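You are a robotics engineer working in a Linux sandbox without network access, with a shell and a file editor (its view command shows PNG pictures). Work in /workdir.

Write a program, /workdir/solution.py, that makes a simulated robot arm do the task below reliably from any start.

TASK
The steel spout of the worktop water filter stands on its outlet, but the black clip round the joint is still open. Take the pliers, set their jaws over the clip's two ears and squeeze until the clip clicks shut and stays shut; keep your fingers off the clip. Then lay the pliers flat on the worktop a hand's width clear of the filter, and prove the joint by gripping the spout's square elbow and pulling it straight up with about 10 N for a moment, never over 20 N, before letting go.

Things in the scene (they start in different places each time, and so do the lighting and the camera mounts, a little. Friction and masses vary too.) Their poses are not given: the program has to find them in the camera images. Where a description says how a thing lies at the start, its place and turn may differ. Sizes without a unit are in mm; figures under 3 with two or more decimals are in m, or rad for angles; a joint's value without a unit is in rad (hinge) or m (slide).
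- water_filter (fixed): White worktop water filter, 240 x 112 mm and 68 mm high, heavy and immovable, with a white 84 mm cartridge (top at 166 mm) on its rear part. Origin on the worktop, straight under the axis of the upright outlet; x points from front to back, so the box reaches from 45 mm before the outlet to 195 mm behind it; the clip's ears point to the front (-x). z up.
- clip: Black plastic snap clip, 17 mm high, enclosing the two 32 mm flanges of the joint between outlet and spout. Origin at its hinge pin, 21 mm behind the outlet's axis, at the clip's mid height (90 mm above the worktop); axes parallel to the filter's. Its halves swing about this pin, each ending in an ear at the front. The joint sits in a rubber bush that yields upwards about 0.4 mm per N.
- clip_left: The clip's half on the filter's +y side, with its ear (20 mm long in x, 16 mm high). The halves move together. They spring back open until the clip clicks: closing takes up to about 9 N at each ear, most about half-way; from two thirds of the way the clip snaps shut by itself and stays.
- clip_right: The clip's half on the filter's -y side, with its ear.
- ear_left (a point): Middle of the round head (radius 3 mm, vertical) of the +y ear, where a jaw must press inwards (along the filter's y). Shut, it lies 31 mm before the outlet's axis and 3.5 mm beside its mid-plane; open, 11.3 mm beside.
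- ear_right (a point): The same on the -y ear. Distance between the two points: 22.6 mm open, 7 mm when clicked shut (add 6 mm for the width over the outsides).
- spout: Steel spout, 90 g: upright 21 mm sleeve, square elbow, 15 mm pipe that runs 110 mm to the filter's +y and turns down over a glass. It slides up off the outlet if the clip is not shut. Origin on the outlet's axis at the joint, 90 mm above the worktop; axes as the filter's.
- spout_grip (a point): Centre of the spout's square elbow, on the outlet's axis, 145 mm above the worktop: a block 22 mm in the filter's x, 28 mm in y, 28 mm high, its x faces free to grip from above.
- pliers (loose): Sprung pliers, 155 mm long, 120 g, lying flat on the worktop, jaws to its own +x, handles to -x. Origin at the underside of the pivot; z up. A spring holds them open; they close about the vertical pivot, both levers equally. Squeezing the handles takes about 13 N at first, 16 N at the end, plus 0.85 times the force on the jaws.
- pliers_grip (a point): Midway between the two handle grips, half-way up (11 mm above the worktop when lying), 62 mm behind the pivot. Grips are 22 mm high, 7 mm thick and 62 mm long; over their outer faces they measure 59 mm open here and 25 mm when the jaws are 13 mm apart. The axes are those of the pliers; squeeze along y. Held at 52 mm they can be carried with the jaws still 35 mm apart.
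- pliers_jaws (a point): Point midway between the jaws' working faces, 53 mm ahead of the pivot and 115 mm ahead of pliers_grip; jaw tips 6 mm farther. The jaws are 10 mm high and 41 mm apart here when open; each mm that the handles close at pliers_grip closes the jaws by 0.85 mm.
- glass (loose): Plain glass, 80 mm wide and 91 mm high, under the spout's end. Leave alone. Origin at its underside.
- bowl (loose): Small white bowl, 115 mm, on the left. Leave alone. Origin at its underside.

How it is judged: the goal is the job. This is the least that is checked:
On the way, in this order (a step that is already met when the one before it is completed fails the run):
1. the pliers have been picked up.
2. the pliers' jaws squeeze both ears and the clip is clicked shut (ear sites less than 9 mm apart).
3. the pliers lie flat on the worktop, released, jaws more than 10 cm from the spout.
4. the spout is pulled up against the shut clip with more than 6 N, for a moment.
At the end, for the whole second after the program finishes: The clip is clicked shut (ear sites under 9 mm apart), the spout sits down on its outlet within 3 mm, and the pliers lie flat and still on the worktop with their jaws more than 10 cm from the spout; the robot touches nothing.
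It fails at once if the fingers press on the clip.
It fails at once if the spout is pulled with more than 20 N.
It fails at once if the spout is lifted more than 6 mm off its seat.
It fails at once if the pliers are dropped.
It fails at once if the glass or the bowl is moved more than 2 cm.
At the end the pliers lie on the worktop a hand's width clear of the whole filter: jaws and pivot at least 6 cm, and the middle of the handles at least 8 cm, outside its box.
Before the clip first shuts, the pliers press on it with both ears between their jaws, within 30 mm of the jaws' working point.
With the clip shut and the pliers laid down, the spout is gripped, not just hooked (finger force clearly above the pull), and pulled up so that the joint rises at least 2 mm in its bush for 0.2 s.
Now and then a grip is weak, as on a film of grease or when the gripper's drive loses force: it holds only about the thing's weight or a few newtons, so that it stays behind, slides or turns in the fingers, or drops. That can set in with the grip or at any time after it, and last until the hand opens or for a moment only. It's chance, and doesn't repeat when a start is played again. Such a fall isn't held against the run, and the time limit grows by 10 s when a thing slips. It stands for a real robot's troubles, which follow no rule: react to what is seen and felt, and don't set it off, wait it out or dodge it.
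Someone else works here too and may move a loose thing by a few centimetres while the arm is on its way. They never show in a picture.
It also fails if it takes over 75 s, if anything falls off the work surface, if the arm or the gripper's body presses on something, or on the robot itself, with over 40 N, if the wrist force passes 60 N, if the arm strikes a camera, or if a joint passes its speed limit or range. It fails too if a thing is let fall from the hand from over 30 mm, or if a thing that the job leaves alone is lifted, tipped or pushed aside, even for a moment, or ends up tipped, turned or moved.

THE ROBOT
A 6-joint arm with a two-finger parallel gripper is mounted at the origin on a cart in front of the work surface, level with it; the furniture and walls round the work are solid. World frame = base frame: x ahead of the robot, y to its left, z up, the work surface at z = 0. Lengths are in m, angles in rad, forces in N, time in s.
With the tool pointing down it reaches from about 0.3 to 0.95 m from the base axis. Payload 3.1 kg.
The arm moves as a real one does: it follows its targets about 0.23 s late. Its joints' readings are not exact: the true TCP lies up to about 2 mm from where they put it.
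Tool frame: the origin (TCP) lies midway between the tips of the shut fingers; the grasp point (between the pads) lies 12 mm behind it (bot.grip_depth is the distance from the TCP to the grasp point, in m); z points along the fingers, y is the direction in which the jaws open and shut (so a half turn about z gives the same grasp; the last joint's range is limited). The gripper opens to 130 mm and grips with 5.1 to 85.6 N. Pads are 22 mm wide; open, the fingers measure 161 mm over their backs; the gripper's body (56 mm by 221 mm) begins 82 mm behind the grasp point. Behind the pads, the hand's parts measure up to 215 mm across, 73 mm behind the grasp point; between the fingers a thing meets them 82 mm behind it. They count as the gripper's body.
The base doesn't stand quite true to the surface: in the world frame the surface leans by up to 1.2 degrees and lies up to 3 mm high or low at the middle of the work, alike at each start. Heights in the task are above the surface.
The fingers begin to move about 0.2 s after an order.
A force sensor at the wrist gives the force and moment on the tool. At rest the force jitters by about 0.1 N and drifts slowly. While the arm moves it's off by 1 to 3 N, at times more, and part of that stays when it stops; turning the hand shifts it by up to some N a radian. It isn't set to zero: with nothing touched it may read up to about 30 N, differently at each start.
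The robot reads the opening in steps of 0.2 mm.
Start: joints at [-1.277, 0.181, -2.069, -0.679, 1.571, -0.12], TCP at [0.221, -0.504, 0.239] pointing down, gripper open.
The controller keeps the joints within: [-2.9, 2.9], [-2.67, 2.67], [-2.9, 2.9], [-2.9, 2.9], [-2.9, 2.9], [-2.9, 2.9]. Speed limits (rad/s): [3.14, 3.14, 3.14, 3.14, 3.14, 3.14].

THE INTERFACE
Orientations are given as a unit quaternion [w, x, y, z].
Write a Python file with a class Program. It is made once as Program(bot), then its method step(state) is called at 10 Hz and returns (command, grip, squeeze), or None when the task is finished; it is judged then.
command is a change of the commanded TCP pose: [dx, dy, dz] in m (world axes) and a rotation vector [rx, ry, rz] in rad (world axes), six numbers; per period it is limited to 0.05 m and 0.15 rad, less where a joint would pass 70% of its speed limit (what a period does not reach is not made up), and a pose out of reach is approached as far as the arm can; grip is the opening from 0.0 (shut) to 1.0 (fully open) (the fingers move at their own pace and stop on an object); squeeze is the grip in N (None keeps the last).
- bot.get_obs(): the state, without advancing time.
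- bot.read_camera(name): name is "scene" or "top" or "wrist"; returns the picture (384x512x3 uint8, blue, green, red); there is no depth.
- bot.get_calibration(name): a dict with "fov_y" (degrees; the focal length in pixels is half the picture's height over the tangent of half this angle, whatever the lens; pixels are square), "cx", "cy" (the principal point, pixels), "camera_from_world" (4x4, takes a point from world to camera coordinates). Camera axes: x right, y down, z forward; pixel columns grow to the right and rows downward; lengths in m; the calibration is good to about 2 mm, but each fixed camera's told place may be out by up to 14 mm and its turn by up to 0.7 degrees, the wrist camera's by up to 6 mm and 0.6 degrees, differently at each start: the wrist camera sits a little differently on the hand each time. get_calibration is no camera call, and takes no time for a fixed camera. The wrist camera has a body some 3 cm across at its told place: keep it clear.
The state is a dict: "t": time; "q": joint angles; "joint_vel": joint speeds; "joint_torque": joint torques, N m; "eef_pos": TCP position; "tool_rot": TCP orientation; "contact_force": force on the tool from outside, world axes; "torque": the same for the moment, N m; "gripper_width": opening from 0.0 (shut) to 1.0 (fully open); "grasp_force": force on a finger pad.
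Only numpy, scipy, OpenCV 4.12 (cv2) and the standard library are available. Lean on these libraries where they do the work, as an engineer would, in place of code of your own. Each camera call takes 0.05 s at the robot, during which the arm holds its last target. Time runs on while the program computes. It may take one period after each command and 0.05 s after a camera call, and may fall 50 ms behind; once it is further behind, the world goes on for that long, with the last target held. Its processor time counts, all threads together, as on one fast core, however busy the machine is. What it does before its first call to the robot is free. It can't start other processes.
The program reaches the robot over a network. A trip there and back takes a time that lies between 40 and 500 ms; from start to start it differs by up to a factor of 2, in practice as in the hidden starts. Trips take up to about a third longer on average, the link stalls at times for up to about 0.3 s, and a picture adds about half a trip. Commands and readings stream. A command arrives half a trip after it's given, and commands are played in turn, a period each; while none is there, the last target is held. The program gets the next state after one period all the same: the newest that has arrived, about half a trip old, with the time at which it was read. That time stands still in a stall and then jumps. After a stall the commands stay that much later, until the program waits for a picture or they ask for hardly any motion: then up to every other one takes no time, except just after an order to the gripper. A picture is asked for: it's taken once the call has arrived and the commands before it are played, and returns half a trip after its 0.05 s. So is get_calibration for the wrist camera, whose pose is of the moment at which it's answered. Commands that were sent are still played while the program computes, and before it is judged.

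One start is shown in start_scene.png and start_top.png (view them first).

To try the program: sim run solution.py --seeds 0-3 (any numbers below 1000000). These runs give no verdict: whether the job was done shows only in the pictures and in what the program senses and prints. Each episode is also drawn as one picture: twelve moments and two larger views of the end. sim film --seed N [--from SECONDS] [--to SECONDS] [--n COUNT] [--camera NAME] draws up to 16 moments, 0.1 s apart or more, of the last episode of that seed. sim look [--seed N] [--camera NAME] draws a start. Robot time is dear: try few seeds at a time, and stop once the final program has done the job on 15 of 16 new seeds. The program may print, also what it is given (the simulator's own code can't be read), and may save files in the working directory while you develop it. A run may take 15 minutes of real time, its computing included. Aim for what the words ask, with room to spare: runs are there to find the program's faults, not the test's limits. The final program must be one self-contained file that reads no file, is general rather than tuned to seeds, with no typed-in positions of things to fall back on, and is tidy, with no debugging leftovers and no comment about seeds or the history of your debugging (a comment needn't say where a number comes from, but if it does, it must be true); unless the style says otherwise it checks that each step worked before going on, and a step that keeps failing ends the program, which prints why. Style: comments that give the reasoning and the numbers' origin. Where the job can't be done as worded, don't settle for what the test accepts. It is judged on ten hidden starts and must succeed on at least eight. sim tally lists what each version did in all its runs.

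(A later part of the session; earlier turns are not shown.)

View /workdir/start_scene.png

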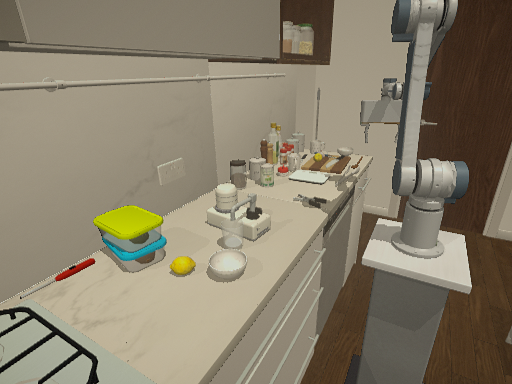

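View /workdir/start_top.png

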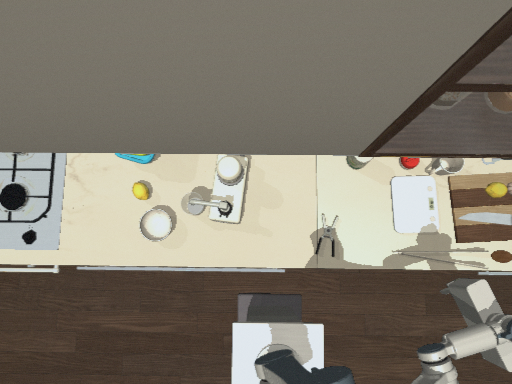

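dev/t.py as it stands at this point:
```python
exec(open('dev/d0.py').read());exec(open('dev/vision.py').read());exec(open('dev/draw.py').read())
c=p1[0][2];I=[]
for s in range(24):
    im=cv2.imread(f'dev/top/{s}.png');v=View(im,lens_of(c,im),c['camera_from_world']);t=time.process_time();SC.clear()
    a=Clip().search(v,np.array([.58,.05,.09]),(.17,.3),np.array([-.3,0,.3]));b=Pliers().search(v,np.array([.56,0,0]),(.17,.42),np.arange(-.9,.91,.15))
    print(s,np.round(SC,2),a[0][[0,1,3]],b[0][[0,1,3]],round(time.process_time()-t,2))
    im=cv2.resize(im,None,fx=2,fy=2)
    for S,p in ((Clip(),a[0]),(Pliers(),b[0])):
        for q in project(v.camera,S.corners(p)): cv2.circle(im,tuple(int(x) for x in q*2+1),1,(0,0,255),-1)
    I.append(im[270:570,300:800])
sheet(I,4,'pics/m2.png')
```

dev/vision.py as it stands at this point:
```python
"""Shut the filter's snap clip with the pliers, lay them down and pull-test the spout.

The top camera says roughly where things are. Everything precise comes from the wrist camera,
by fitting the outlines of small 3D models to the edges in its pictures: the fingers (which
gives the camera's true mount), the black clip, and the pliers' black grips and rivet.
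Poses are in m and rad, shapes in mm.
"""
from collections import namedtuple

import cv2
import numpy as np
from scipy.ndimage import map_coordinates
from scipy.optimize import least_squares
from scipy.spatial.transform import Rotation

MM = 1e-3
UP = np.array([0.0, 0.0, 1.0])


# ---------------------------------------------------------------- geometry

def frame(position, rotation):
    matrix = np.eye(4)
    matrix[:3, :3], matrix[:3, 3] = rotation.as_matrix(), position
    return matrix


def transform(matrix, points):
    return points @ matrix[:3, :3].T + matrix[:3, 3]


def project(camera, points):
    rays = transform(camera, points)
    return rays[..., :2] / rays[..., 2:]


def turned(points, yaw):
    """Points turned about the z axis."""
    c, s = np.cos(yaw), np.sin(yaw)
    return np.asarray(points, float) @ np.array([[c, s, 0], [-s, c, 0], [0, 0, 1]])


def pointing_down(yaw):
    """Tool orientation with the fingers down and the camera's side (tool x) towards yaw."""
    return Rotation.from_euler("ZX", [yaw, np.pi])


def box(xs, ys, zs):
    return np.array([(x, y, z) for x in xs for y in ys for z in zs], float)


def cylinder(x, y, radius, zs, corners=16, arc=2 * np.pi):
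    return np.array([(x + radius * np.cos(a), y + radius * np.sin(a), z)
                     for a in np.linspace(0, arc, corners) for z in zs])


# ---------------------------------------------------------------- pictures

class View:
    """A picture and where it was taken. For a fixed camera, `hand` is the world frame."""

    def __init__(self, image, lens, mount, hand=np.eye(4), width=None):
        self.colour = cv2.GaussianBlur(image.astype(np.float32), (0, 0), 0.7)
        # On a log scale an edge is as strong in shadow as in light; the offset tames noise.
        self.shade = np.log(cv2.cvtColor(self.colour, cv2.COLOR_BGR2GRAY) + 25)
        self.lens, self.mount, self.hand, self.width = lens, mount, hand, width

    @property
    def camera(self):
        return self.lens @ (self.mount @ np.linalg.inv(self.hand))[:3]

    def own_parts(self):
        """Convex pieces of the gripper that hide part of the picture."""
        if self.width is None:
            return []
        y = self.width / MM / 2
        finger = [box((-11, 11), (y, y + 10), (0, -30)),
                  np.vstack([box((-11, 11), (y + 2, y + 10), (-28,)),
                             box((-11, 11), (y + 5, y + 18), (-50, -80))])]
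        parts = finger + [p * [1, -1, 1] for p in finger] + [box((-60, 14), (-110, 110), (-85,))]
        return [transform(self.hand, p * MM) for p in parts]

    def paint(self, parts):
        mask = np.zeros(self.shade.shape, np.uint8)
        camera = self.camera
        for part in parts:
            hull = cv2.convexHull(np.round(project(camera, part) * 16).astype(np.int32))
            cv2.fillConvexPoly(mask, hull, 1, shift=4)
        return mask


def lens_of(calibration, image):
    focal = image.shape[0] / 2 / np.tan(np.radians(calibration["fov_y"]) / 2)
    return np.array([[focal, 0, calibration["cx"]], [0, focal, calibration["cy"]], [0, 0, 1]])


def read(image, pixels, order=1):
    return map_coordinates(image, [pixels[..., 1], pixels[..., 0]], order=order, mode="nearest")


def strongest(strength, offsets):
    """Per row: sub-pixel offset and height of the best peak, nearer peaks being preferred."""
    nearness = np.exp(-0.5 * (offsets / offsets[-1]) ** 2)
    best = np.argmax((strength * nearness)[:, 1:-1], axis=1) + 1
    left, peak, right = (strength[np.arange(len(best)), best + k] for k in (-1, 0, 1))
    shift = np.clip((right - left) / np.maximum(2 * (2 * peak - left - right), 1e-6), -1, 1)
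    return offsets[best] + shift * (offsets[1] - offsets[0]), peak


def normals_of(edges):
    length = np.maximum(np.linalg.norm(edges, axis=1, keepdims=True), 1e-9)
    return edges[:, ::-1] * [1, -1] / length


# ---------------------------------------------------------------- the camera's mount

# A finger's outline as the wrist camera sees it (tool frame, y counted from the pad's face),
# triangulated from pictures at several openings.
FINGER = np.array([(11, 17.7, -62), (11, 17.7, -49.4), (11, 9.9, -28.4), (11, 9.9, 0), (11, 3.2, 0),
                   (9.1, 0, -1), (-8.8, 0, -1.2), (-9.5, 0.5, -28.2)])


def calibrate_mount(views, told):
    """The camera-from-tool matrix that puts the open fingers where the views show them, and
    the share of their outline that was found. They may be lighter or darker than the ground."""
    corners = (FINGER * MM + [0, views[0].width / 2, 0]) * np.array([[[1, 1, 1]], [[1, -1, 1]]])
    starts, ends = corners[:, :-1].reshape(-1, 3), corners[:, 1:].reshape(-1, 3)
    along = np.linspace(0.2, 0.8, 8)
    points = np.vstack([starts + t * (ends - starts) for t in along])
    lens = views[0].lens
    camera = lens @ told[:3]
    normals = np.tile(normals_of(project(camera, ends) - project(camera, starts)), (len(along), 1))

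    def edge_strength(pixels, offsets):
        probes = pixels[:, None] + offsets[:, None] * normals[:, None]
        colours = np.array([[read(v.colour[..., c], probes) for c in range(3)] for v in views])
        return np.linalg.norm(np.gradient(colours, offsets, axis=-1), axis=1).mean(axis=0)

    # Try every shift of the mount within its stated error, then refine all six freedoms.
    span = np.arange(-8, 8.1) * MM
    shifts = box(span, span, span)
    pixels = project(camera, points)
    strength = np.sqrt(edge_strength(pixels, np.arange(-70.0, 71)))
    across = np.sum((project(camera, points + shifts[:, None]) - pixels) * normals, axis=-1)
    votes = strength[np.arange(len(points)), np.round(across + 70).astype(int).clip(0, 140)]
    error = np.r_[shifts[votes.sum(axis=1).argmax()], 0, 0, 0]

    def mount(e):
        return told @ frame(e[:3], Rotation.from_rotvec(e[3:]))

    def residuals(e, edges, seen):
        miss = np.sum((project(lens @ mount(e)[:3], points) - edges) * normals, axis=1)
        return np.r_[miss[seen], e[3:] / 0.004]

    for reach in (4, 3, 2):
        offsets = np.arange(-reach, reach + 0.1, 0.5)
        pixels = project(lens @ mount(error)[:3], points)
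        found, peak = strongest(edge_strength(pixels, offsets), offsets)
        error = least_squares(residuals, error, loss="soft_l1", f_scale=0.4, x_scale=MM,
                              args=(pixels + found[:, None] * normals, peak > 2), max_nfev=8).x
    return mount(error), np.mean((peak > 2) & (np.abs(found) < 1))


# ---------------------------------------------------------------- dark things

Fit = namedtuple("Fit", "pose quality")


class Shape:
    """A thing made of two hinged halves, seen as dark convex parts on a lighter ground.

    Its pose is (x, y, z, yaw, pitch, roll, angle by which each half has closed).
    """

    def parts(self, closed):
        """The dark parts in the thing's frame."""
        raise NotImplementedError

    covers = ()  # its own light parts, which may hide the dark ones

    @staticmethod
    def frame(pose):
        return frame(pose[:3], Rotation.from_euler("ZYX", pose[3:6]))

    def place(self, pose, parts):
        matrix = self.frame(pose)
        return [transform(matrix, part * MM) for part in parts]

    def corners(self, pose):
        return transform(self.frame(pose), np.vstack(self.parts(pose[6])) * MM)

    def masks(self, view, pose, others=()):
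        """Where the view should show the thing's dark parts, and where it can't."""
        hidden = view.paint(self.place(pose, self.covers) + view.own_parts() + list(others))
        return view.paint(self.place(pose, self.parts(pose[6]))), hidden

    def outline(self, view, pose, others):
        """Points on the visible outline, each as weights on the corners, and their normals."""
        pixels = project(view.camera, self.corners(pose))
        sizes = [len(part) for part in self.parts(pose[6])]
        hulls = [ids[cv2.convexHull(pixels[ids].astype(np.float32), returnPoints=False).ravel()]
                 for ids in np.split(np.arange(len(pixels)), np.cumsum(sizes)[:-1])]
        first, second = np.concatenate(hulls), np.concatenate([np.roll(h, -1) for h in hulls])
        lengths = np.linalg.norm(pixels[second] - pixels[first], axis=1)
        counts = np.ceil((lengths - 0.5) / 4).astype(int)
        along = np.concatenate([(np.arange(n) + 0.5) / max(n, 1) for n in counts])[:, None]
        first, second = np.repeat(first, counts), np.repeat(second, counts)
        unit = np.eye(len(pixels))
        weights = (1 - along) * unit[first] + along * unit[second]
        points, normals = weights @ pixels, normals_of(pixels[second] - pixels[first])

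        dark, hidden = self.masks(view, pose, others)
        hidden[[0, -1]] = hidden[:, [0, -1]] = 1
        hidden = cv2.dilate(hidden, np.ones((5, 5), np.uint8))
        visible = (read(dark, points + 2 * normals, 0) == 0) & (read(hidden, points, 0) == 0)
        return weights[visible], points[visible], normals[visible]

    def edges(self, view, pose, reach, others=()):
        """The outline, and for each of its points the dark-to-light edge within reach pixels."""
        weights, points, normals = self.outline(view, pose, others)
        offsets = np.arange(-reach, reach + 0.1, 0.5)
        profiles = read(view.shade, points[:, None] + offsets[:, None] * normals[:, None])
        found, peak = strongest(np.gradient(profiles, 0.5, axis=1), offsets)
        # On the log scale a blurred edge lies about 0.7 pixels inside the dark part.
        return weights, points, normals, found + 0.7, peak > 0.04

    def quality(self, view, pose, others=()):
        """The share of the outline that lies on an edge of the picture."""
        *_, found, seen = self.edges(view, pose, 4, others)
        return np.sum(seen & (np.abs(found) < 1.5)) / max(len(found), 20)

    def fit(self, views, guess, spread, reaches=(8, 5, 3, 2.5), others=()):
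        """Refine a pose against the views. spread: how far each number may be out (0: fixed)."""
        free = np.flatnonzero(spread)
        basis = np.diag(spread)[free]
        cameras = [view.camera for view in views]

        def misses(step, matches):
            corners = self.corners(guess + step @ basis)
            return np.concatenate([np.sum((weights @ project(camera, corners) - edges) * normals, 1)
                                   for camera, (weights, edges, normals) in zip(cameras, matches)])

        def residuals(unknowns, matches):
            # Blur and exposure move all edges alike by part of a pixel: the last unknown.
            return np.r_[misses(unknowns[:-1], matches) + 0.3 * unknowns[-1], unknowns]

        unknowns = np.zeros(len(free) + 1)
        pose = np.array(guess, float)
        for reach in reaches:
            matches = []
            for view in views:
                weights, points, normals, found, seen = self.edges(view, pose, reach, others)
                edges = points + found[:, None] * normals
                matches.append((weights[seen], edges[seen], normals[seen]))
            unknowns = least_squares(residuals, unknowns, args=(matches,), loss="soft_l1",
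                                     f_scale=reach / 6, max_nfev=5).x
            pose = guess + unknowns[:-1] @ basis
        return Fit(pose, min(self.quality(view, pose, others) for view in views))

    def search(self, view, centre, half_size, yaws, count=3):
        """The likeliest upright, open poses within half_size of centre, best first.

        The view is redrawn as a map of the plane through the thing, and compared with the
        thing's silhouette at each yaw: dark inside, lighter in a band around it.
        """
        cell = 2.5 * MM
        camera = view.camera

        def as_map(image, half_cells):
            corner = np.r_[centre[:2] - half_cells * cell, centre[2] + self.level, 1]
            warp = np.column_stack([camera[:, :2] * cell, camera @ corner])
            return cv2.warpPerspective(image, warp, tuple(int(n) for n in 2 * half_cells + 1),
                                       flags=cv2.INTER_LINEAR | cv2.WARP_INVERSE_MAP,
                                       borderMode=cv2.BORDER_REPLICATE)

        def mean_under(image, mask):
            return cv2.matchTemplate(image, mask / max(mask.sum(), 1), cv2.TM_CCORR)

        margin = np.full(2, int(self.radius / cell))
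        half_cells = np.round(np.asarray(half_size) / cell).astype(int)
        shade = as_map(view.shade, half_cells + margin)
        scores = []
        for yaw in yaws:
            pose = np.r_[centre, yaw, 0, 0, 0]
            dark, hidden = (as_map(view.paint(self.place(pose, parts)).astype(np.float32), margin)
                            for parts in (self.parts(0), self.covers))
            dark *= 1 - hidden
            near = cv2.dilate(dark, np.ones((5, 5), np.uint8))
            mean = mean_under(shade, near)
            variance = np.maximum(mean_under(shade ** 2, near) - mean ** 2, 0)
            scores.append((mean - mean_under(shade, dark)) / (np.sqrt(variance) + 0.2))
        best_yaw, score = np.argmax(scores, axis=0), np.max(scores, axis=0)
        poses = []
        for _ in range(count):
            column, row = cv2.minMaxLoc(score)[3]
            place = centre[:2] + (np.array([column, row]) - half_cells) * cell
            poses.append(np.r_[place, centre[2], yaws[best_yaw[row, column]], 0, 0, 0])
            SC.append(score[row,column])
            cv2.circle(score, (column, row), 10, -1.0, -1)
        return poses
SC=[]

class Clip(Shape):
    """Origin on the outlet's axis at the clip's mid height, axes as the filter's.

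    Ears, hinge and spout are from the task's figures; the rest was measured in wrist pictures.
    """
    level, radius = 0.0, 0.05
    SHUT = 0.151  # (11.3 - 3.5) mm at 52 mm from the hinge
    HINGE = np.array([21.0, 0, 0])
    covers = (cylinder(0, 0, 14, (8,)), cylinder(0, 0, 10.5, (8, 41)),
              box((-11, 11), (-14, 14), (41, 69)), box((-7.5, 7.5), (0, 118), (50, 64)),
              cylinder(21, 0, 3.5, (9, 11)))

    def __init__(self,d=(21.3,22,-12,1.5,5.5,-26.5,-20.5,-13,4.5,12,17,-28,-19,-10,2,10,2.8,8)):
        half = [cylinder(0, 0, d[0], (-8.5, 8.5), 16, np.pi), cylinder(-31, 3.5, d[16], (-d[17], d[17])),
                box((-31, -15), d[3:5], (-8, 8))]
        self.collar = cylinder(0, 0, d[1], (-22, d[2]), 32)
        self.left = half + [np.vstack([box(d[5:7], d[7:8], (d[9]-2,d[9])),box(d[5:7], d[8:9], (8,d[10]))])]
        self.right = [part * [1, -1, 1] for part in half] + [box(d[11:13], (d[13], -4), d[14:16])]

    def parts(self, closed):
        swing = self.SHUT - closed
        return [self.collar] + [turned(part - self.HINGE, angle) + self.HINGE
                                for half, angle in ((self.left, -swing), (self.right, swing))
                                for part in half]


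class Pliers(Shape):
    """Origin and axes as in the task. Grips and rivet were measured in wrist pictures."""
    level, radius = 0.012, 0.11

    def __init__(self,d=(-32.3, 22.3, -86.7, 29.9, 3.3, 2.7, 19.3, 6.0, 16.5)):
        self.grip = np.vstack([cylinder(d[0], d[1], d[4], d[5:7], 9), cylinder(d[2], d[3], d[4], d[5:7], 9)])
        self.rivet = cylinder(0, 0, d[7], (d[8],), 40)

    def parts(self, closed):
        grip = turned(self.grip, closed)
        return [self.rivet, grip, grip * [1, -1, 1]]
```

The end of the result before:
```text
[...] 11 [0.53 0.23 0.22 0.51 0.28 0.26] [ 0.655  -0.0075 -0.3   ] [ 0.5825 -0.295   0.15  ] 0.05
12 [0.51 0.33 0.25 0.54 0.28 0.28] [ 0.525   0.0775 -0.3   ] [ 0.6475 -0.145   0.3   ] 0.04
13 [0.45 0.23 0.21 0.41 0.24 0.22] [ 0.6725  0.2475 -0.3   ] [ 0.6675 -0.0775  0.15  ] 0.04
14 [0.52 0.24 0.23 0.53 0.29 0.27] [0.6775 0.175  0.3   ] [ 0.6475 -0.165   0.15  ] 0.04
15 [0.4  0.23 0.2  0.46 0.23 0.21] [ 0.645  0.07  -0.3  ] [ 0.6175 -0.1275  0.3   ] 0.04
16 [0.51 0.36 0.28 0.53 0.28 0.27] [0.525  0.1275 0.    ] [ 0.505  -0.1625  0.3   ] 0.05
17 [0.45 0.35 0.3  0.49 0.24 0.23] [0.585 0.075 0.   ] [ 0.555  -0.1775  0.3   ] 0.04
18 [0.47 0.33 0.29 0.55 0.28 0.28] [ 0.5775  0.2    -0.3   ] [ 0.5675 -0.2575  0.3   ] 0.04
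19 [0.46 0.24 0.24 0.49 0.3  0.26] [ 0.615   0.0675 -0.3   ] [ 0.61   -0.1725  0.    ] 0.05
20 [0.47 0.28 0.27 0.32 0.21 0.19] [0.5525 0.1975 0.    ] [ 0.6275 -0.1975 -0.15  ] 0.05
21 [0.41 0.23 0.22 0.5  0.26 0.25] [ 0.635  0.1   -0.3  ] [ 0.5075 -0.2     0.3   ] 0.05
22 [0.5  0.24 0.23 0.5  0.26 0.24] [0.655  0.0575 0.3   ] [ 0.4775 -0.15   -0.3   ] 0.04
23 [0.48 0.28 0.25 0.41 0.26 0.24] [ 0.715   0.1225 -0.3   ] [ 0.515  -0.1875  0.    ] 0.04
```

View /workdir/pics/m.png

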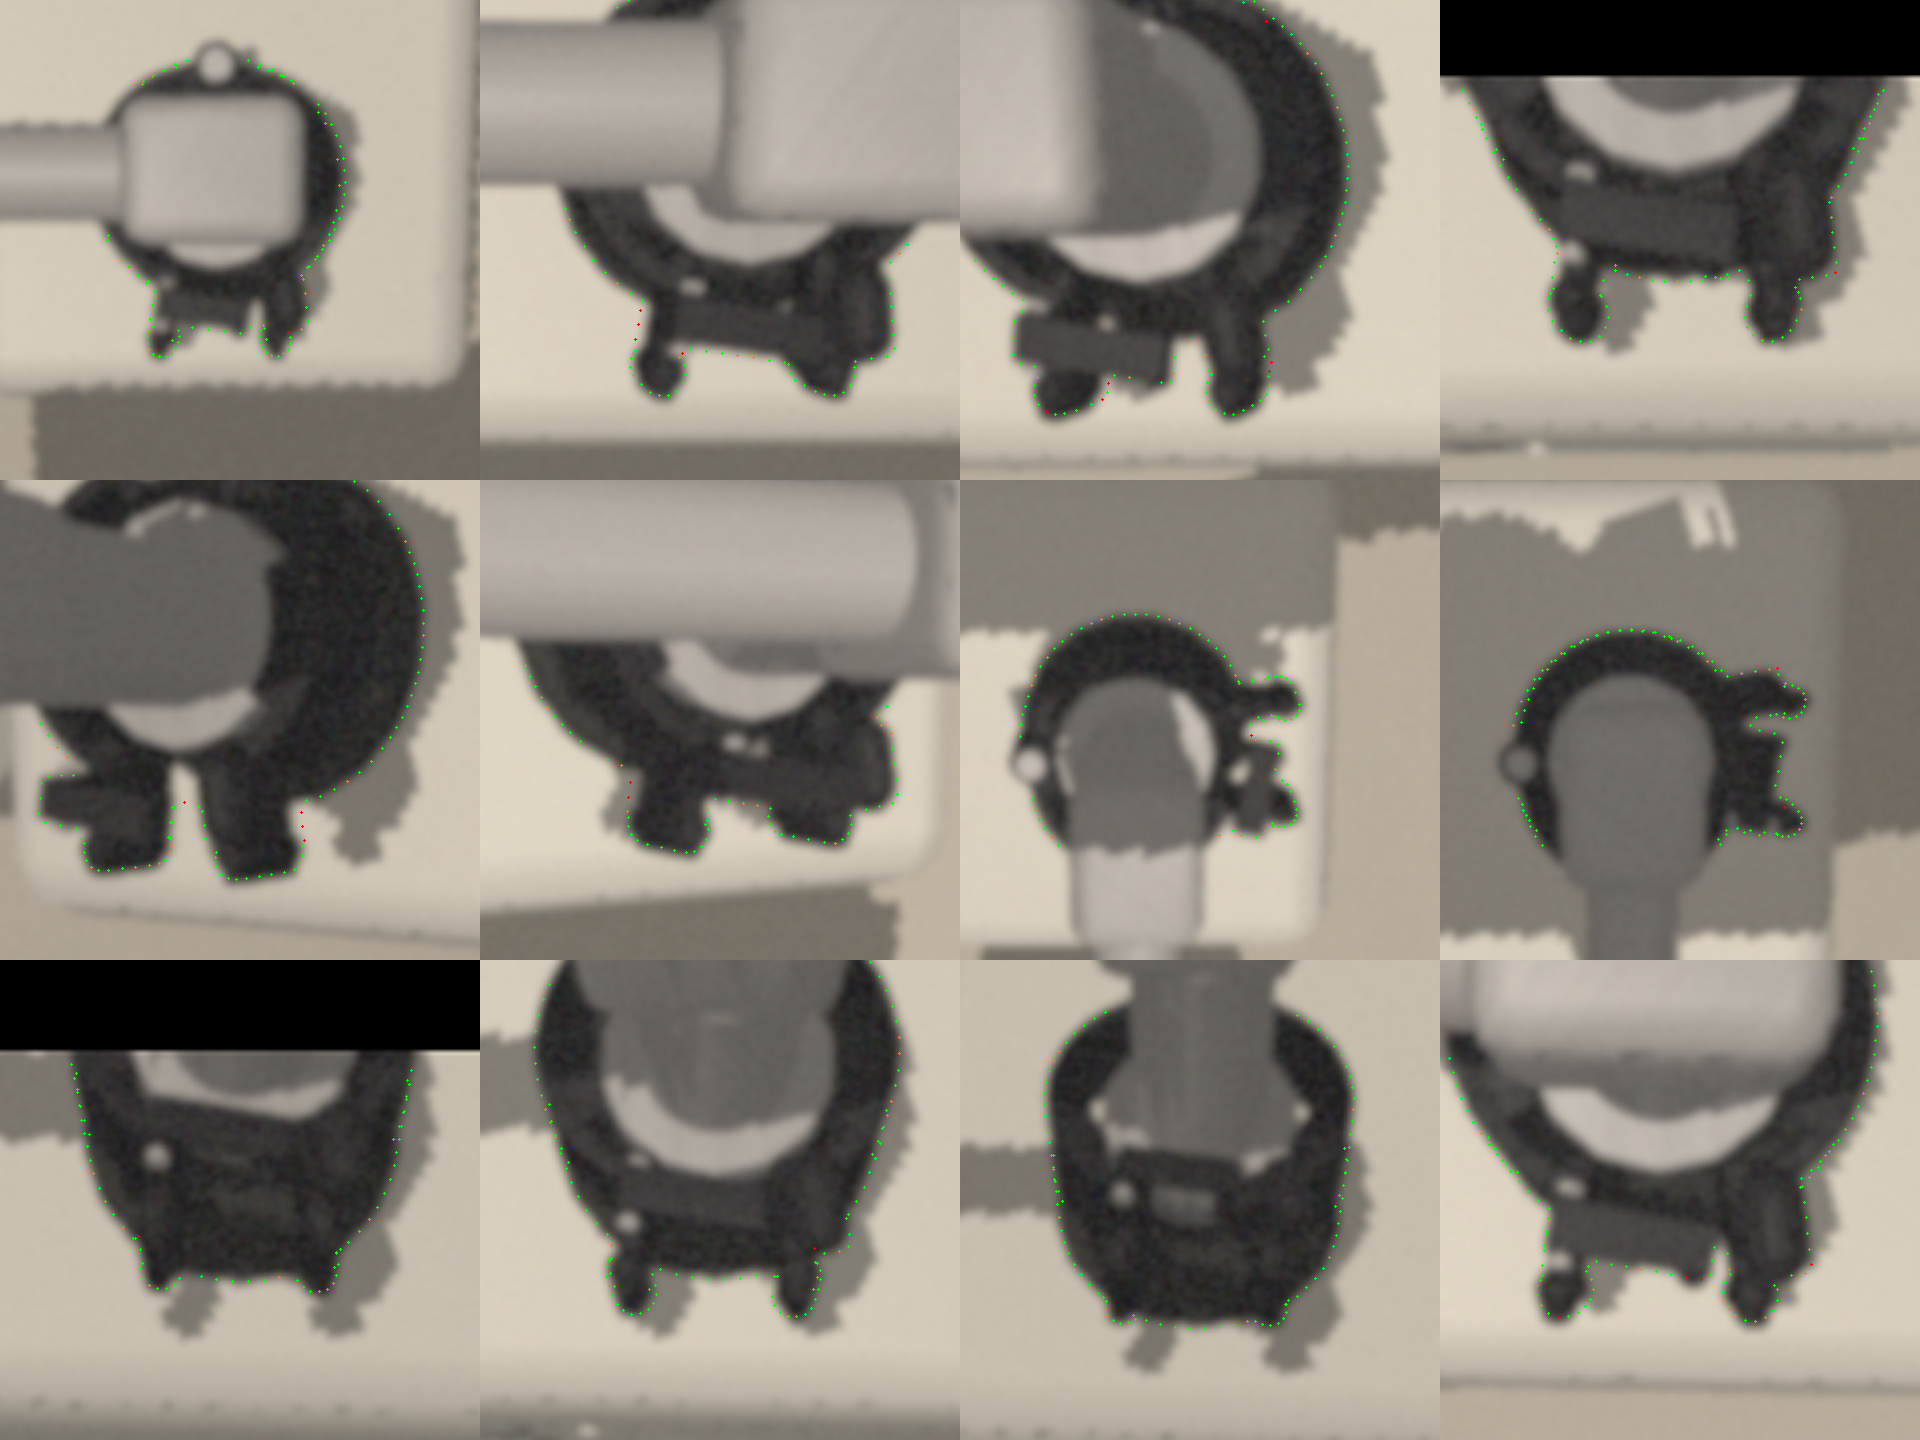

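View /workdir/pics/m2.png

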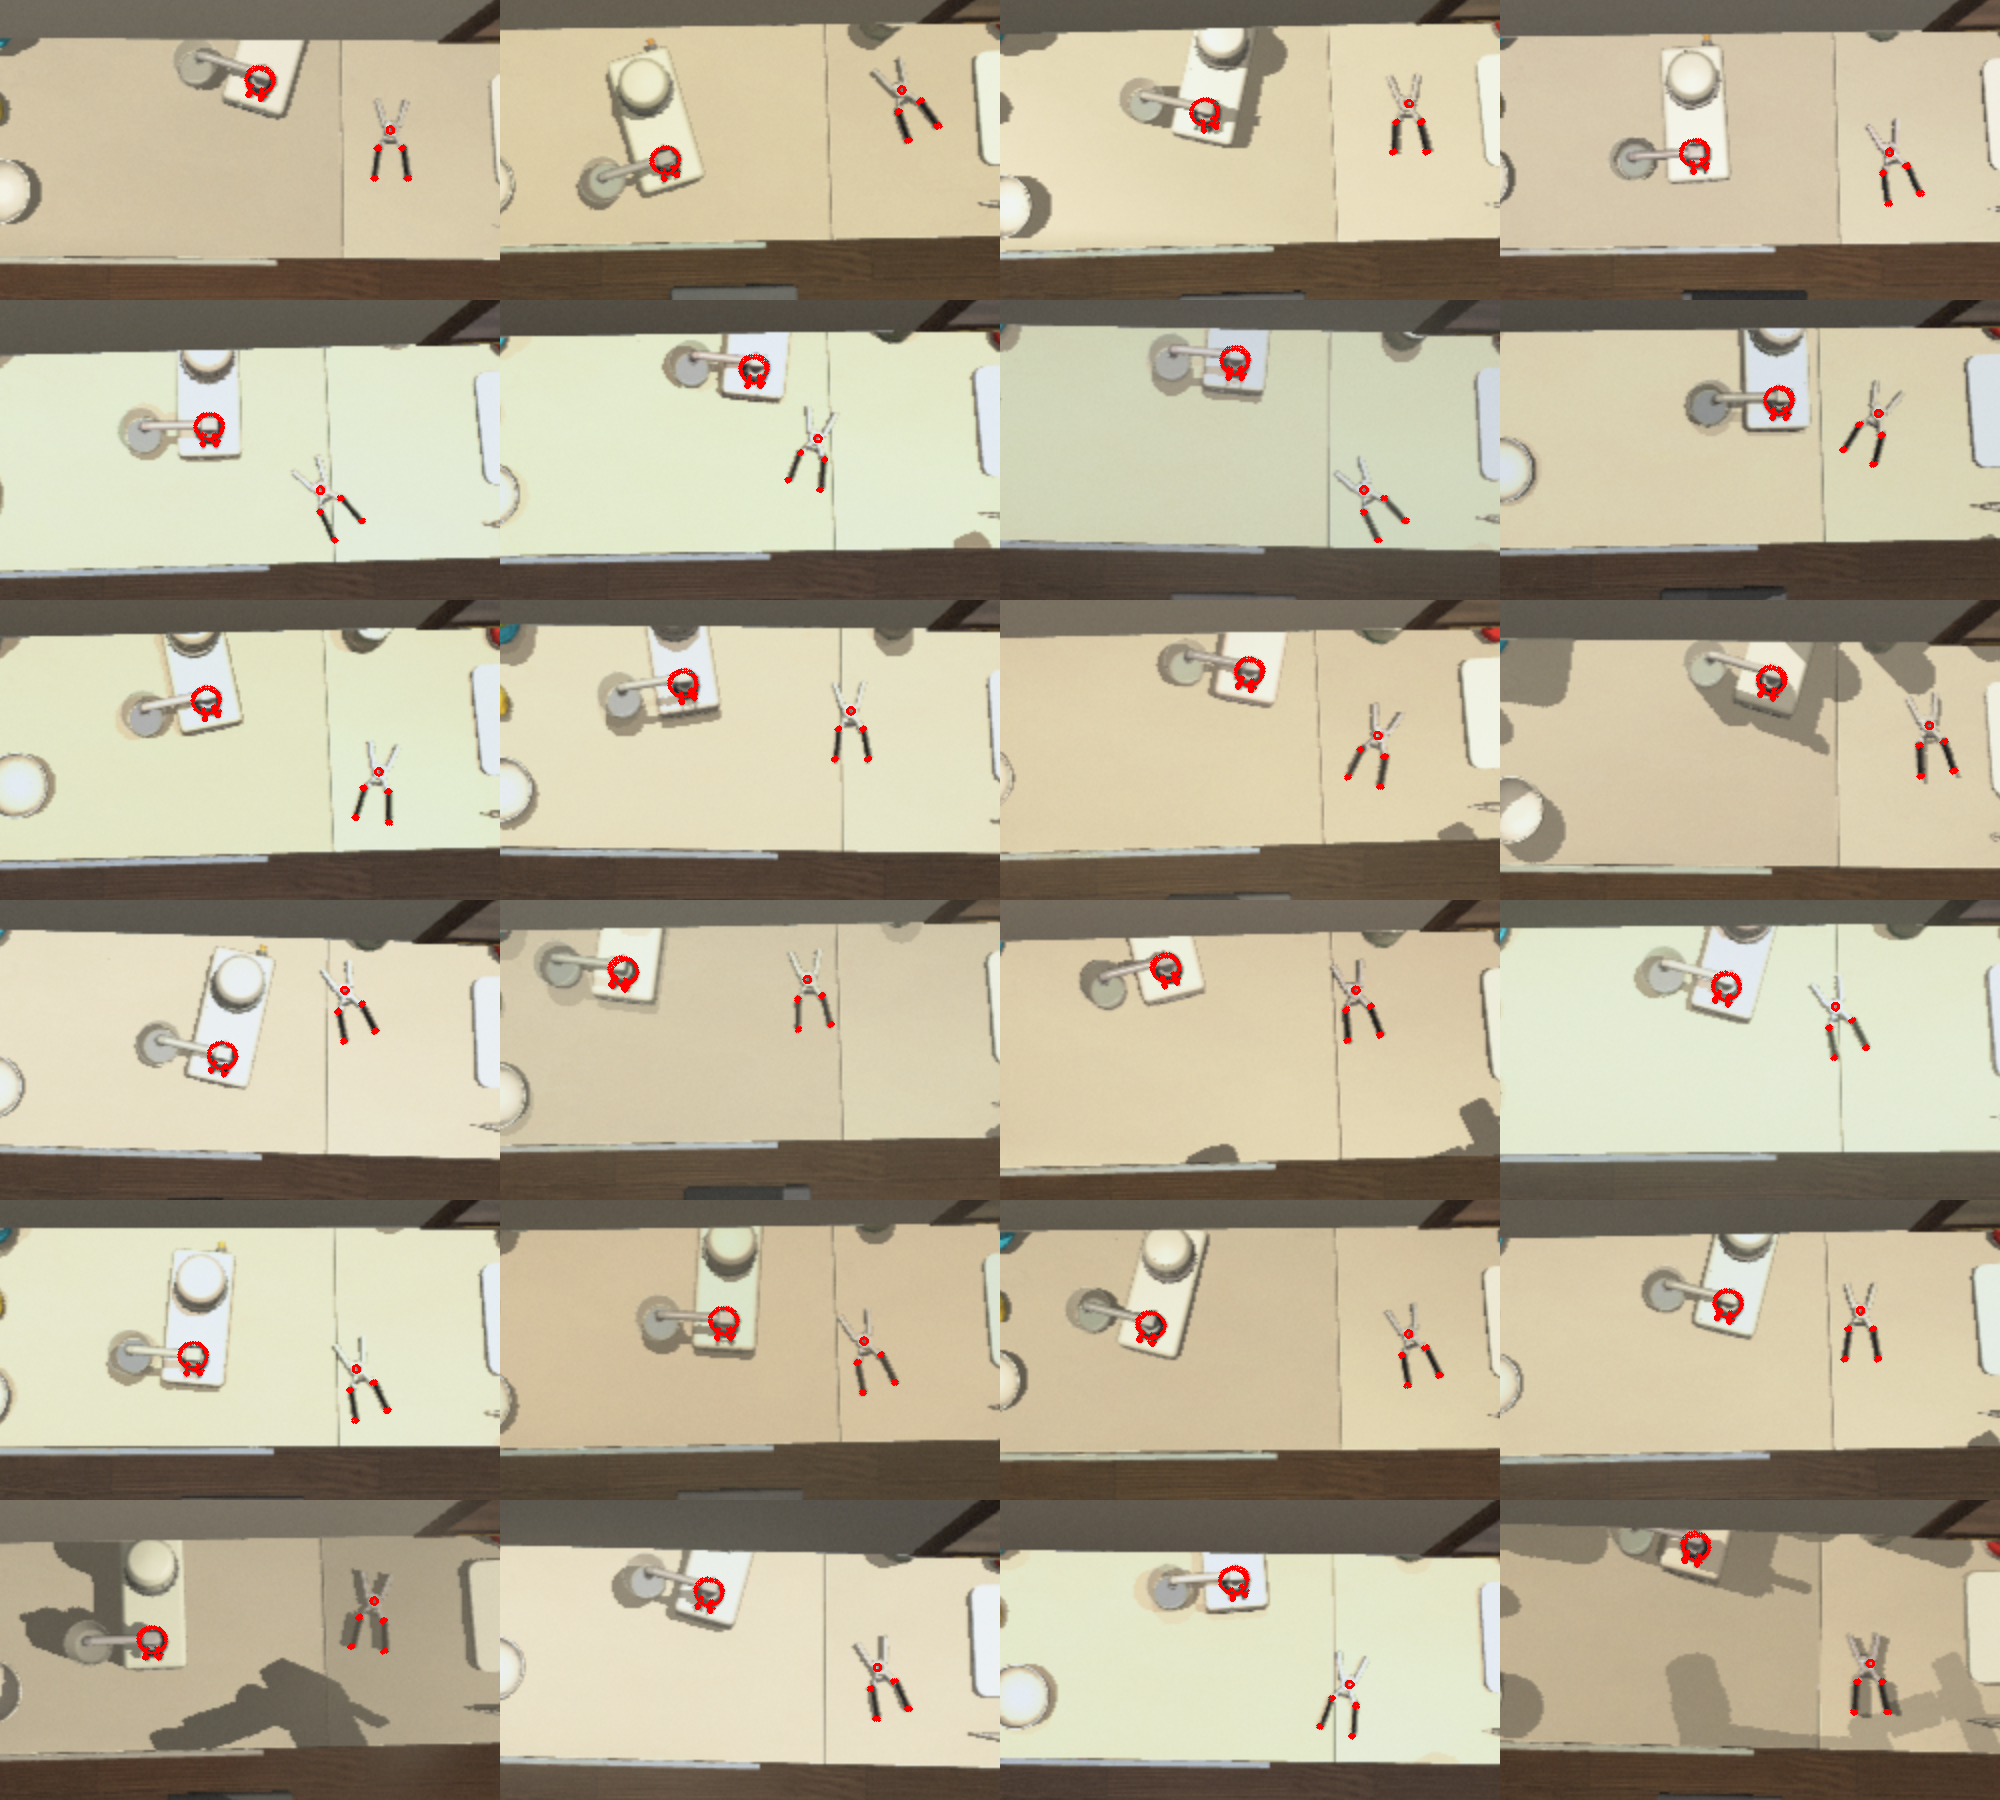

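```bash
cd /workdir; python3 - <<'E'
s=open('dev/vision.py').read()
a=s.index("    def __init__(self,d=(21.3");b=s.index("    def parts(self, closed):\n        swing")
s=s[:a]+'''    def __init__(self):
        ring, head = cylinder(0, 0, 21.3, (-8.5, 8.5), arc=np.pi), cylinder(-31, 3.5, 3.1, (-7, 7))
        half = [ring, head, box((-31, -15), (1.7, 5.8), (-7.5, 8))]
        pawl = np.vstack([box((-26.5, -20.5), (-13.1,), (14.5, 16.5)),
                          box((-26.5, -20.5), (5.4,), (8, 19))])
        catch = box((-29, -18.5), (-10.2, -4), (9.4, 13.7))
        self.collar = cylinder(0, 0, 24.5, (-22, -7.2), 32)
        self.left = half + [pawl]
        self.right = [part * [1, -1, 1] for part in half] + [catch]

'''+s[b:]
a=s.index("    def __init__(self,d=(-32.3");b=s.index("    def parts(self, closed):\n        grip")
s=s[:a].rstrip()+'''
    SHUT = 0.274  # each handle travels (59 - 25) / 2 mm at 62 mm from the pivot
    JAW_HEIGHT = 9
    grip = np.vstack([cylinder(-32.3, 22.3, 3.4, (2.7, 19.3), 9),
                      cylinder(-86.7, 29.9, 3.4, (2.7, 19.3), 9)])
    rivet = cylinder(0, 0, 6.1, (17,), 40)

'''+s[b:]+'''
    def jaws(self, pose):
        jaw = turned(box((10, 59), (6.5, 14.5), (4, 14)), self.SHUT - pose[6])
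        return self.place(pose, [jaw, jaw * [1, -1, 1]])

    def hand_width(self, closed, behind):
        """The gripper opening that closes them this far, with the pads `behind` the pivot.

        The grips are parallel when half closed, 41.5 mm over their faces. Otherwise they
        splay, and meet an edge of the 22 mm pads.
        """
        splay = self.SHUT / 2 - closed
        return 41.5 * MM / np.cos(splay) + 2 * behind * np.tan(splay) + 22 * MM * abs(np.tan(splay))
'''
s=s.replace("            SC.append(score[row,column])\n","").replace("SC=[]\n","\n")
a=s.index("FINGER = ");b=s.index("\n\ndef calibrate_mount")
s=s[:a]+'''FINGER = np.array([(10.2, 17, -62), (11.1, 17.6, -49.3), (11.1, 9.9, -28.4), (11, 9.8, 0.1),
                   (11, 3.6, -0.2), (9.2, 0.2, -1), (-9.1, 0.1, -1.4), (-9.5, 0.5, -28.2)])
'''+s[b:]
s+='''

# ---------------------------------------------------------------- the arm

class Failure(Exception):
    """A step keeps failing: the program ends."""


class Arm:
    """Motions and readings. Each generator yields one pose change per control period."""
    PERIOD = 0.1
    FULL_WIDTH = 0.13

    def __init__(self, bot):
        self.bot = bot
        self.state = bot.get_obs()
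        self.calibration = bot.get_calibration("wrist")
        self.mount = self.told_mount = np.array(self.calibration["camera_from_world"]) @ self.hand
        self.target, self.aim = self.position, self.rotation
        self.opening, self.squeeze = self.FULL_WIDTH, 30.0

    @property
    def position(self):
        return np.array(self.state["eef_pos"])

    @property
    def rotation(self):
        return Rotation.from_quat(np.roll(self.state["tool_rot"], -1))

    @property
    def hand(self):
        return frame(self.position, self.rotation)

    @property
    def width(self):
        return self.state["gripper_width"] * self.FULL_WIDTH

    @property
    def force(self):
        return np.array(self.state["contact_force"])

    def wait(self, seconds):
        for _ in range(round(seconds / self.PERIOD)):
            yield np.zeros(6)

    def command(self, shift, turn=np.zeros(3)):
        self.target, self.aim = self.target + shift, Rotation.from_rotvec(turn) * self.aim
        return np.r_[shift, turn]

    def move(self, position, rotation=None, speed=0.25, limit=None):
        """Go straight, with a smooth start and stop. If the force changes by more than limit,
        back off and return False."""
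        shift = position - self.target
        turn = np.zeros(3) if rotation is None else (rotation * self.aim.inv()).as_rotvec()
        distance, angle = np.linalg.norm(shift), np.linalg.norm(turn)
        # The square roots bound the acceleration: brisk short moves leave the arm swaying.
        duration = max(distance / speed, angle / 0.8, 2.5 * distance ** 0.5, angle ** 0.5, 0.2)
        phase = np.linspace(0, np.pi, int(np.ceil(duration / self.PERIOD)) + 1)
        rest = self.force
        for share in np.r_[np.diff(-np.cos(phase) / 2), np.zeros(3 if limit else 0)]:
            yield self.command(share * shift, share * turn)
            if limit and np.linalg.norm(self.force - rest) > limit:
                yield self.command(self.position - 2 * MM * shift / distance - self.target)
                return False
        return True

    def settle(self, free=True):
        """Wait until the arm is still. In free air, its pose is then the commanded one."""
        yield from self.wait(0.3)
        calm = 0
        for _ in range(25):
            before, then = self.hand, self.state["t"]
            yield np.zeros(6)
            if self.state["t"] > then:
                calm = calm + 1 if self.drift(before) < 4 * MM * (self.state["t"] - then) else 0
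            if calm >= (1 if np.linalg.norm(self.position - self.target) < 0.7 * MM else 5):
                break
        if free and calm > 1:
            self.target, self.aim = self.position, self.rotation

    def drift(self, before):
        """How far the TCP, or the spot 10 cm ahead of it, has moved since the pose `before`."""
        probes = np.array([[0, 0, 0], [0.1, 0, 0]])
        return np.linalg.norm(transform(self.hand, probes) - transform(before, probes), axis=1).max()

    def look(self):
        """A wrist picture with the arm still, so that the pose read belongs to the picture."""
        yield from self.settle()
        return self.picture()

    def picture(self):
        for _ in range(5):
            before = self.hand
            image = self.bot.read_camera("wrist")
            self.state = self.bot.get_obs()
            if self.drift(before) < 0.4 * MM:
                break
        return View(image, lens_of(self.calibration, image), self.mount, self.hand, self.width)

    def overview(self):
        image, calibration = self.bot.read_camera("top"), self.bot.get_calibration("top")
        return View(image, lens_of(calibration, image), np.array(calibration["camera_from_world"]))

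    def grip(self, opening, squeeze=None):
        """Order an opening and wait until the fingers have stopped."""
        self.opening, self.squeeze = opening, squeeze or self.squeeze
        yield from self.wait(0.4)
        calm = 0
        for _ in range(25):
            before, then = self.width, self.state["t"]
            yield np.zeros(6)
            if self.state["t"] > then:
                calm = calm + 1 if abs(self.width - before) < 0.3 * MM else 0
            if calm >= (1 if abs(self.width - opening) < MM else 3):
                break

    def mean_force(self, periods=3):
        readings = []
        for _ in range(periods):
            yield np.zeros(6)
            readings.append(self.force)
        return np.mean(readings, axis=0)


# ---------------------------------------------------------------- the job

CLIP, PLIERS = Clip(), Pliers()
GRASP = np.array([-50, 0, 3.5]) * MM
CARRY = 0.045
EARS = np.array([-31, 0, 0]) * MM
BITE = np.array([53, 0, PLIERS.JAW_HEIGHT]) * MM
GOOD_FIT = 0.55
UPRIGHT = np.array([0.01, 0.01, 0.005, 0.3, 0, 0, 0])


def best(fits):
    return max(fits, key=lambda fit: fit.quality)


def spot(pose, offset):
    """The world point at an offset from an upright thing, in that thing's axes."""
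    return pose[:3] + turned(offset, pose[3])


class Program:
    def __init__(self, bot):
        self.arm = Arm(bot)
        self.script = self.run()

    def step(self, state):
        self.arm.state = state
        command = next(self.script, None)
        if command is None:
            return None
        return command, self.arm.opening / Arm.FULL_WIDTH, self.arm.squeeze

    def say(self, text):
        print(f"{self.arm.state['t']:5.1f} s  {text}")

    def run(self):
        arm = self.arm
        top = arm.overview()
        yield from self.find_clip(top)
        guess = PLIERS.search(top, np.array([.56, 0, 0]), (.17, .42), np.arange(-.9, .91, .15))[0]
        yield from arm.move(spot(guess, (-0.06, 0.04, 0.13)), pointing_down(guess[3]))
        a = yield from arm.look()
        fit = best(PLIERS.fit([a], g, UPRIGHT) for g in PLIERS.search(a, guess[:3], (.08, .08), guess[3] + np.arange(-.6, .61, .1)))
        self.say(fit)
        yield from arm.move(spot(fit.pose, (-0.065, -0.025, 0.06)), pointing_down(fit.pose[3]))
        b = yield from arm.look()
        self.say(PLIERS.fit([b], fit.pose, UPRIGHT))
        fit = PLIERS.fit([a, b], fit.pose, UPRIGHT)
        self.say(fit)
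        pose = home = fit.pose
        arm.opening = 0.09
        yield from arm.move(spot(pose, GRASP) + 0.03 * UP, pointing_down(pose[3]))
        self.say((yield from arm.move(spot(pose, GRASP), speed=0.04, limit=8)))
        arm.opening = 0.064
        yield from arm.settle()
        yield from arm.grip(PLIERS.hand_width(CARRY, -GRASP[0]), 60)
        self.held = np.linalg.inv(arm.hand) @ Shape.frame(pose)
        self.in_hand(arm.picture())
        yield from arm.move(arm.target + 0.02 * UP)
        self.in_hand((yield from arm.look()))
        yield from arm.move(arm.target + 0.08 * UP)
        def to(off):
            R = pointing_down(self.clip[3])
            return spot(self.clip, EARS + off) - R.apply(transform(self.held, BITE)), R
        yield from arm.move(*to([-.05, 0, 0.02]))
        yield from arm.move(*to([-.015, 0, 0.0]))
        self.in_hand((yield from arm.look()))
        self.say((yield from arm.move(*to([0, 0, 0.0]), speed=.02, limit=6)))
        v = yield from arm.look()
        p = self.in_hand(v)
        self.say(CLIP.fit([v], self.clip, [.002, .002, 0, 0, 0, 0, 0], others=PLIERS.jaws(p)))
        for c in np.linspace(CARRY, PLIERS.SHUT + .02, 15):
            arm.opening = PLIERS.hand_width(c, .052)
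            yield arm.command(turned([-.003 / 15, 0, 0], self.clip[3]))
        yield from arm.grip(arm.opening)
        self.in_hand(arm.picture(), PLIERS.SHUT)
        for c in np.linspace(PLIERS.SHUT, .1, 8):
            arm.opening = PLIERS.hand_width(c, .052)
            yield np.zeros(6)
        yield from arm.grip(arm.opening)
        v = arm.picture()
        p = self.in_hand(v, .1)
        for c in (0, CLIP.SHUT):
            self.say(CLIP.fit([v], np.r_[self.clip[:6], c], [.002, .002, 0, 0, 0, 0, 0], others=PLIERS.jaws(p)))
        yield from arm.move(*to([-.04, 0, 0.0]))
        yield from arm.move(spot(home, GRASP) + .08 * UP, pointing_down(home[3]))
        yield from arm.move(spot(home, GRASP) + .01 * UP)
        self.in_hand((yield from arm.look()), .1)
        self.say((yield from arm.move(spot(home, GRASP) - .001 * UP, speed=.015, limit=5)))
        yield from arm.grip(.085)
        yield from arm.move(arm.target + .2 * UP)
        self.clip[6] = CLIP.SHUT
        arm.opening = .06
        yield from arm.move(spot(self.clip, (0, 0, .1)), pointing_down(self.clip[3] - np.pi / 2))
        v = yield from arm.look()
        fit = CLIP.fit([v], self.clip, [.002, .002, 0, 0, 0, 0, 0])
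        self.say(fit)
        self.say((yield from arm.move(spot(fit.pose, (0, 0, .043)), speed=.06, limit=8)))
        yield from arm.grip(.03)
        self.say((yield from arm.mean_force()))
        yield from arm.grip(.0, 40)
        self.say((yield from arm.mean_force()))
        for d in (2, 1, 1, -4):
            yield from arm.move(arm.target + d * MM * UP)
            yield from arm.wait(.6)
            self.say((yield from arm.mean_force()))
        arm.picture()
        yield from arm.grip(.06)
        yield from arm.move(arm.target + .06 * UP)

    def in_hand(self, view, closed=CARRY):
        matrix = view.hand @ self.held
        guess = np.r_[matrix[:3, 3], Rotation.from_matrix(matrix[:3, :3]).as_euler("ZYX"), closed]
        fit = PLIERS.fit([view], guess, [.003, .003, .001, .05, .05, .02, .03])
        self.held = np.linalg.inv(view.hand) @ Shape.frame(fit.pose)
        self.say(f"in hand {fit} bite {transform(self.held, BITE) / MM} grasp {transform(self.held, GRASP) / MM} w {view.width:.4f} f {self.arm.state['grasp_force']:.1f}")
        return fit.pose

    def find_clip(self, top):
        arm = self.arm
        guess = CLIP.search(top, np.array([.58, .05, .09]), (.17, .3), np.array([-.3, 0, .3]))[0]
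        views = []
        for side in (0.05, -0.05):
            yield from arm.move(guess[:3] + (-0.095, side, 0.06), pointing_down(0))
            views.append((yield from arm.look()))
        arm.mount, q = calibrate_mount(views, arm.told_mount)
        e = np.linalg.inv(arm.told_mount) @ arm.mount
        self.say(f"mount {np.linalg.inv(arm.mount)[:3, 3] / MM} told {np.linalg.inv(arm.told_mount)[:3, 3] / MM} {Rotation.from_matrix(e[:3, :3]).as_rotvec()} {q}")
        for view in views:
            view.mount = arm.mount
        fit = best(CLIP.fit(views, g, UPRIGHT) for v in views for g in CLIP.search(v, guess[:3], (.05, .05), np.arange(-.6, .61, .1), 1))
        self.say(fit)
        self.clip = fit.pose
'''
open('solution.py','w').write(s)
E
cat > dev/tail.py <<'E'

import pickle,os
np.set_printoptions(precision=4,suppress=True,linewidth=200)
_P=Program;_V=[];_vi=View.__init__
def _init(s,image,*a,**k):
    _vi(s,image,*a,**k);s.image=image;_V.append(s);s.fits=[];s.t=_T[0]
View.__init__=_init;_T=[0];_f=Shape.fit
def _fit(s,views,*a,**k):
    r=_f(s,views,*a,**k)
    for v in views: v.fits.append((type(s).__name__,r.pose,r.quality,k.get('others',())))
    return r
Shape.fit=_fit
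class Program(_P):
    log=[]
    def step(s,st):
        _T[0]=st['t'];r=None
        try: r=_P.step(s,st)
        finally:
            s.log.append(dict(st,cp=s.arm.target.copy(),cg=s.arm.opening))
            if r is None or (st['t']>74 and not hasattr(s,'_d')):
                s._d=1;n='%04d'%(int(_V[0].image.sum())%10000)
                pickle.dump((s.log,[(v.image,v.lens,v.mount,v.hand,v.width,v.fits,v.t) for v in _V]),open(f'dev/r{n}.pkl','wb'));print('saved',n,'q3min %.2f'%min(l['q'][2] for l in s.log))
        return r
E
cat > dev/go <<'E'
cd /workdir; cat solution.py dev/tail.py > dev/traced.py; sim run dev/traced.py --seeds $1
E
cat > dev/v.py <<'E'
import sys,pickle;exec(open('solution.py').read());exec(open('dev/draw.py').read())
np.set_printoptions(precision=2,suppress=True,linewidth=200)
def load(n):
    log,P=pickle.load(open(f'dev/r{n}.pkl','rb'));return log,P,[View(*p[:5]) for p in P]
if __name__=='__main__' and len(sys.argv)>1:
  log,P,V=load(sys.argv[1])
  if len(sys.argv)>2:
    for l in log:
        if float(sys.argv[2])<l['t']<float(sys.argv[3]): print('%.2f'%l['t'],l['eef_pos']*1e3,(l['eef_pos']-l['cp'])*1e3,'F',l['contact_force'],'M',l['torque'],'w %.1f/%.1f g %.1f'%(l['gripper_width']*130,l['cg']*1e3,l['grasp_force']))
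  else:
    I=[]
    for i,(p,v) in enumerate(zip(P,V)):
        im=p[0].copy()
        for nm,S in (('Clip',CLIP),('Pliers',PLIERS)):
            F=[f for f in p[5] if f[0]==nm]
            if F:
                f=max(F,key=lambda f:f[2]);w,q,n,fd,se=S.edges(v,f[1],4,f[3])
                for a,b,c in zip(np.round(q).astype(int),fd,se): im[a[1],a[0]]=(0,255,0) if c and abs(b)<1.5 else (0,0,255)
        cv2.putText(im,f'{i} t={p[6]:.1f}',(5,375),0,.6,(0,255,255),1);I.append(im)
    sheet(I,4)
E
chmod +x dev/go; dev/go 0
```

```text
seed 0: ran (44.06 s, 0.46 s of it while the program computed)
  peaks (forces smoothed over 0.04 s; joint_speed as a share of its limit): {'wrist_N': 8.7, 'joint_speed': 0.49}
  printed:
      6.1 s  mount [  84.7061   -0.5146 -174.724 ] told [  82.7013    3.6932 -178.4942] [ 0.0085  0.0023 -0.0035] 1.0
      6.1 s  Fit(pose=array([ 0.6488,  0.0103,  0.0882, -0.3048,  0.    ,  0.    ,  0.    ]), quality=np.float64(0.78125))
      8.6 s  Fit(pose=array([ 0.5716, -0.2308, -0.0058, -0.0401,  0.    ,  0.    ,  0.    ]), quality=np.float64(0.9603174603174603))
     10.6 s  Fit(pose=array([ 0.573 , -0.2303, -0.0045, -0.0421,  0.    ,  0.    ,  0.    ]), quality=np.float64(0.9455782312925171))
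     10.6 s  Fit(pose=array([ 0.5727, -0.2304, -0.0034, -0.0414,  0.    ,  0.    ,  0.    ]), quality=np.float64(0.9591836734693877))
     12.3 s  True
     13.4 s  in hand Fit(pose=array([ 0.5744, -0.2301, -0.0034, -0.0379, -0.0031,  0.0098,  0.0406]), quality=np.float64(0.9315068493150684)) bite [104.7385  -0.3908  -5.6966] grasp [ 1.7565 -0.1067  0.1243] w 0.0533 f 13.8
     14.6 s  in hand Fit(pose=array([ 0.5744, -0.23  ,  0.0165, -0.0388, -0.0021,  0.0093,  0.0405]), quality=np.float64(0.9246575342465754)) bite [104.767   -0.3307  -5.7242] grasp [ 1.7803 -0.1165  0.0153] w 0.0533 f 13.5
     18.2 s  in hand Fit(pose=array([ 0.5543,  0.0399,  0.0794, -0.3033, -0.0025,  0.0086,  0.0405]), quality=np.float64(0.9300699300699301)) bite [104.8334  -0.1679  -5.9487] grasp [ 1.8473 -0.0685 -0.195 ] w 0.0533 f 13.5
     19.3 s  True
     19.9 s  in hand Fit(pose=array([ 0.5688,  0.0356,  0.0794, -0.3028, -0.0042,  0.0084,  0.0408]), quality=np.float64(0.9300699300699301)) bite [104.9649  -0.2563  -6.3488] grasp [ 1.9887 -0.1024 -0.4213] w 0.0533 f 13.5
     19.9 s  Fit(pose=array([ 0.6481,  0.01  ,  0.0882, -0.3048,  0.    ,  0.    ,  0.    ]), quality=np.float64(0.8985507246376812))
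     22.0 s  in hand Fit(pose=array([ 0.5704,  0.0352,  0.0798, -0.3006, -0.0065,  0.0117,  0.2593]), quality=np.float64(0.9056603773584906)) bite [109.4256  -0.4114  -6.6452] grasp [ 6.4605 -0.0601 -0.5372] w 0.0295 f 19.9
     23.4 s  in hand Fit(pose=array([ 0.5677,  0.0368,  0.0802, -0.3026, -0.0084,  0.0137,  0.0965]), quality=np.float64(0.9300699300699301)) bite [106.5863  -0.2777  -7.2868] grasp [ 3.6389 -0.1088 -0.8788] w 0.0466 f 14.0
     23.4 s  Fit(pose=array([ 0.6496,  0.0113,  0.0882, -0.3048,  0.    ,  0.    ,  0.    ]), quality=np.float64(0.23333333333333334))
     23.4 s  Fit(pose=array([ 0.6479,  0.01  ,  0.0882, -0.3048,  0.    ,  0.    ,  0.151 ]), quality=np.float64(0.875))
     27.2 s  in hand Fit(pose=array([ 0.5762, -0.2302,  0.0075, -0.0386, -0.0067,  0.0093,  0.0973]), quality=np.float64(0.9236111111111112)) bite [106.4947  -0.378   -6.7902] grasp [ 3.5336 -0.145  -0.6087] w 0.0466 f 14.0
     28.4 s  False
     33.5 s  Fit(pose=array([ 0.6496,  0.0119,  0.0882, -0.3048,  0.    ,  0.    ,  0.151 ]), quality=np.float64(1.0))
     34.8 s  True
     35.8 s  [ 3.2622  4.3628 -7.7862]
     36.8 s  [ 2.8118  4.6019 -7.6157]
     37.9 s  [ 8.3266  3.8763 -9.3461]
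     39.0 s  [  9.4251   3.824  -10.6347]
     40.1 s  [ 10.5355   3.9183 -12.4321]
     41.2 s  [ 1.8149  4.783  -7.6218]
    saved 9920 q3min -2.44
seed 0 drawn, picture: /workdir/pics/film_5_0.png
1 run
```

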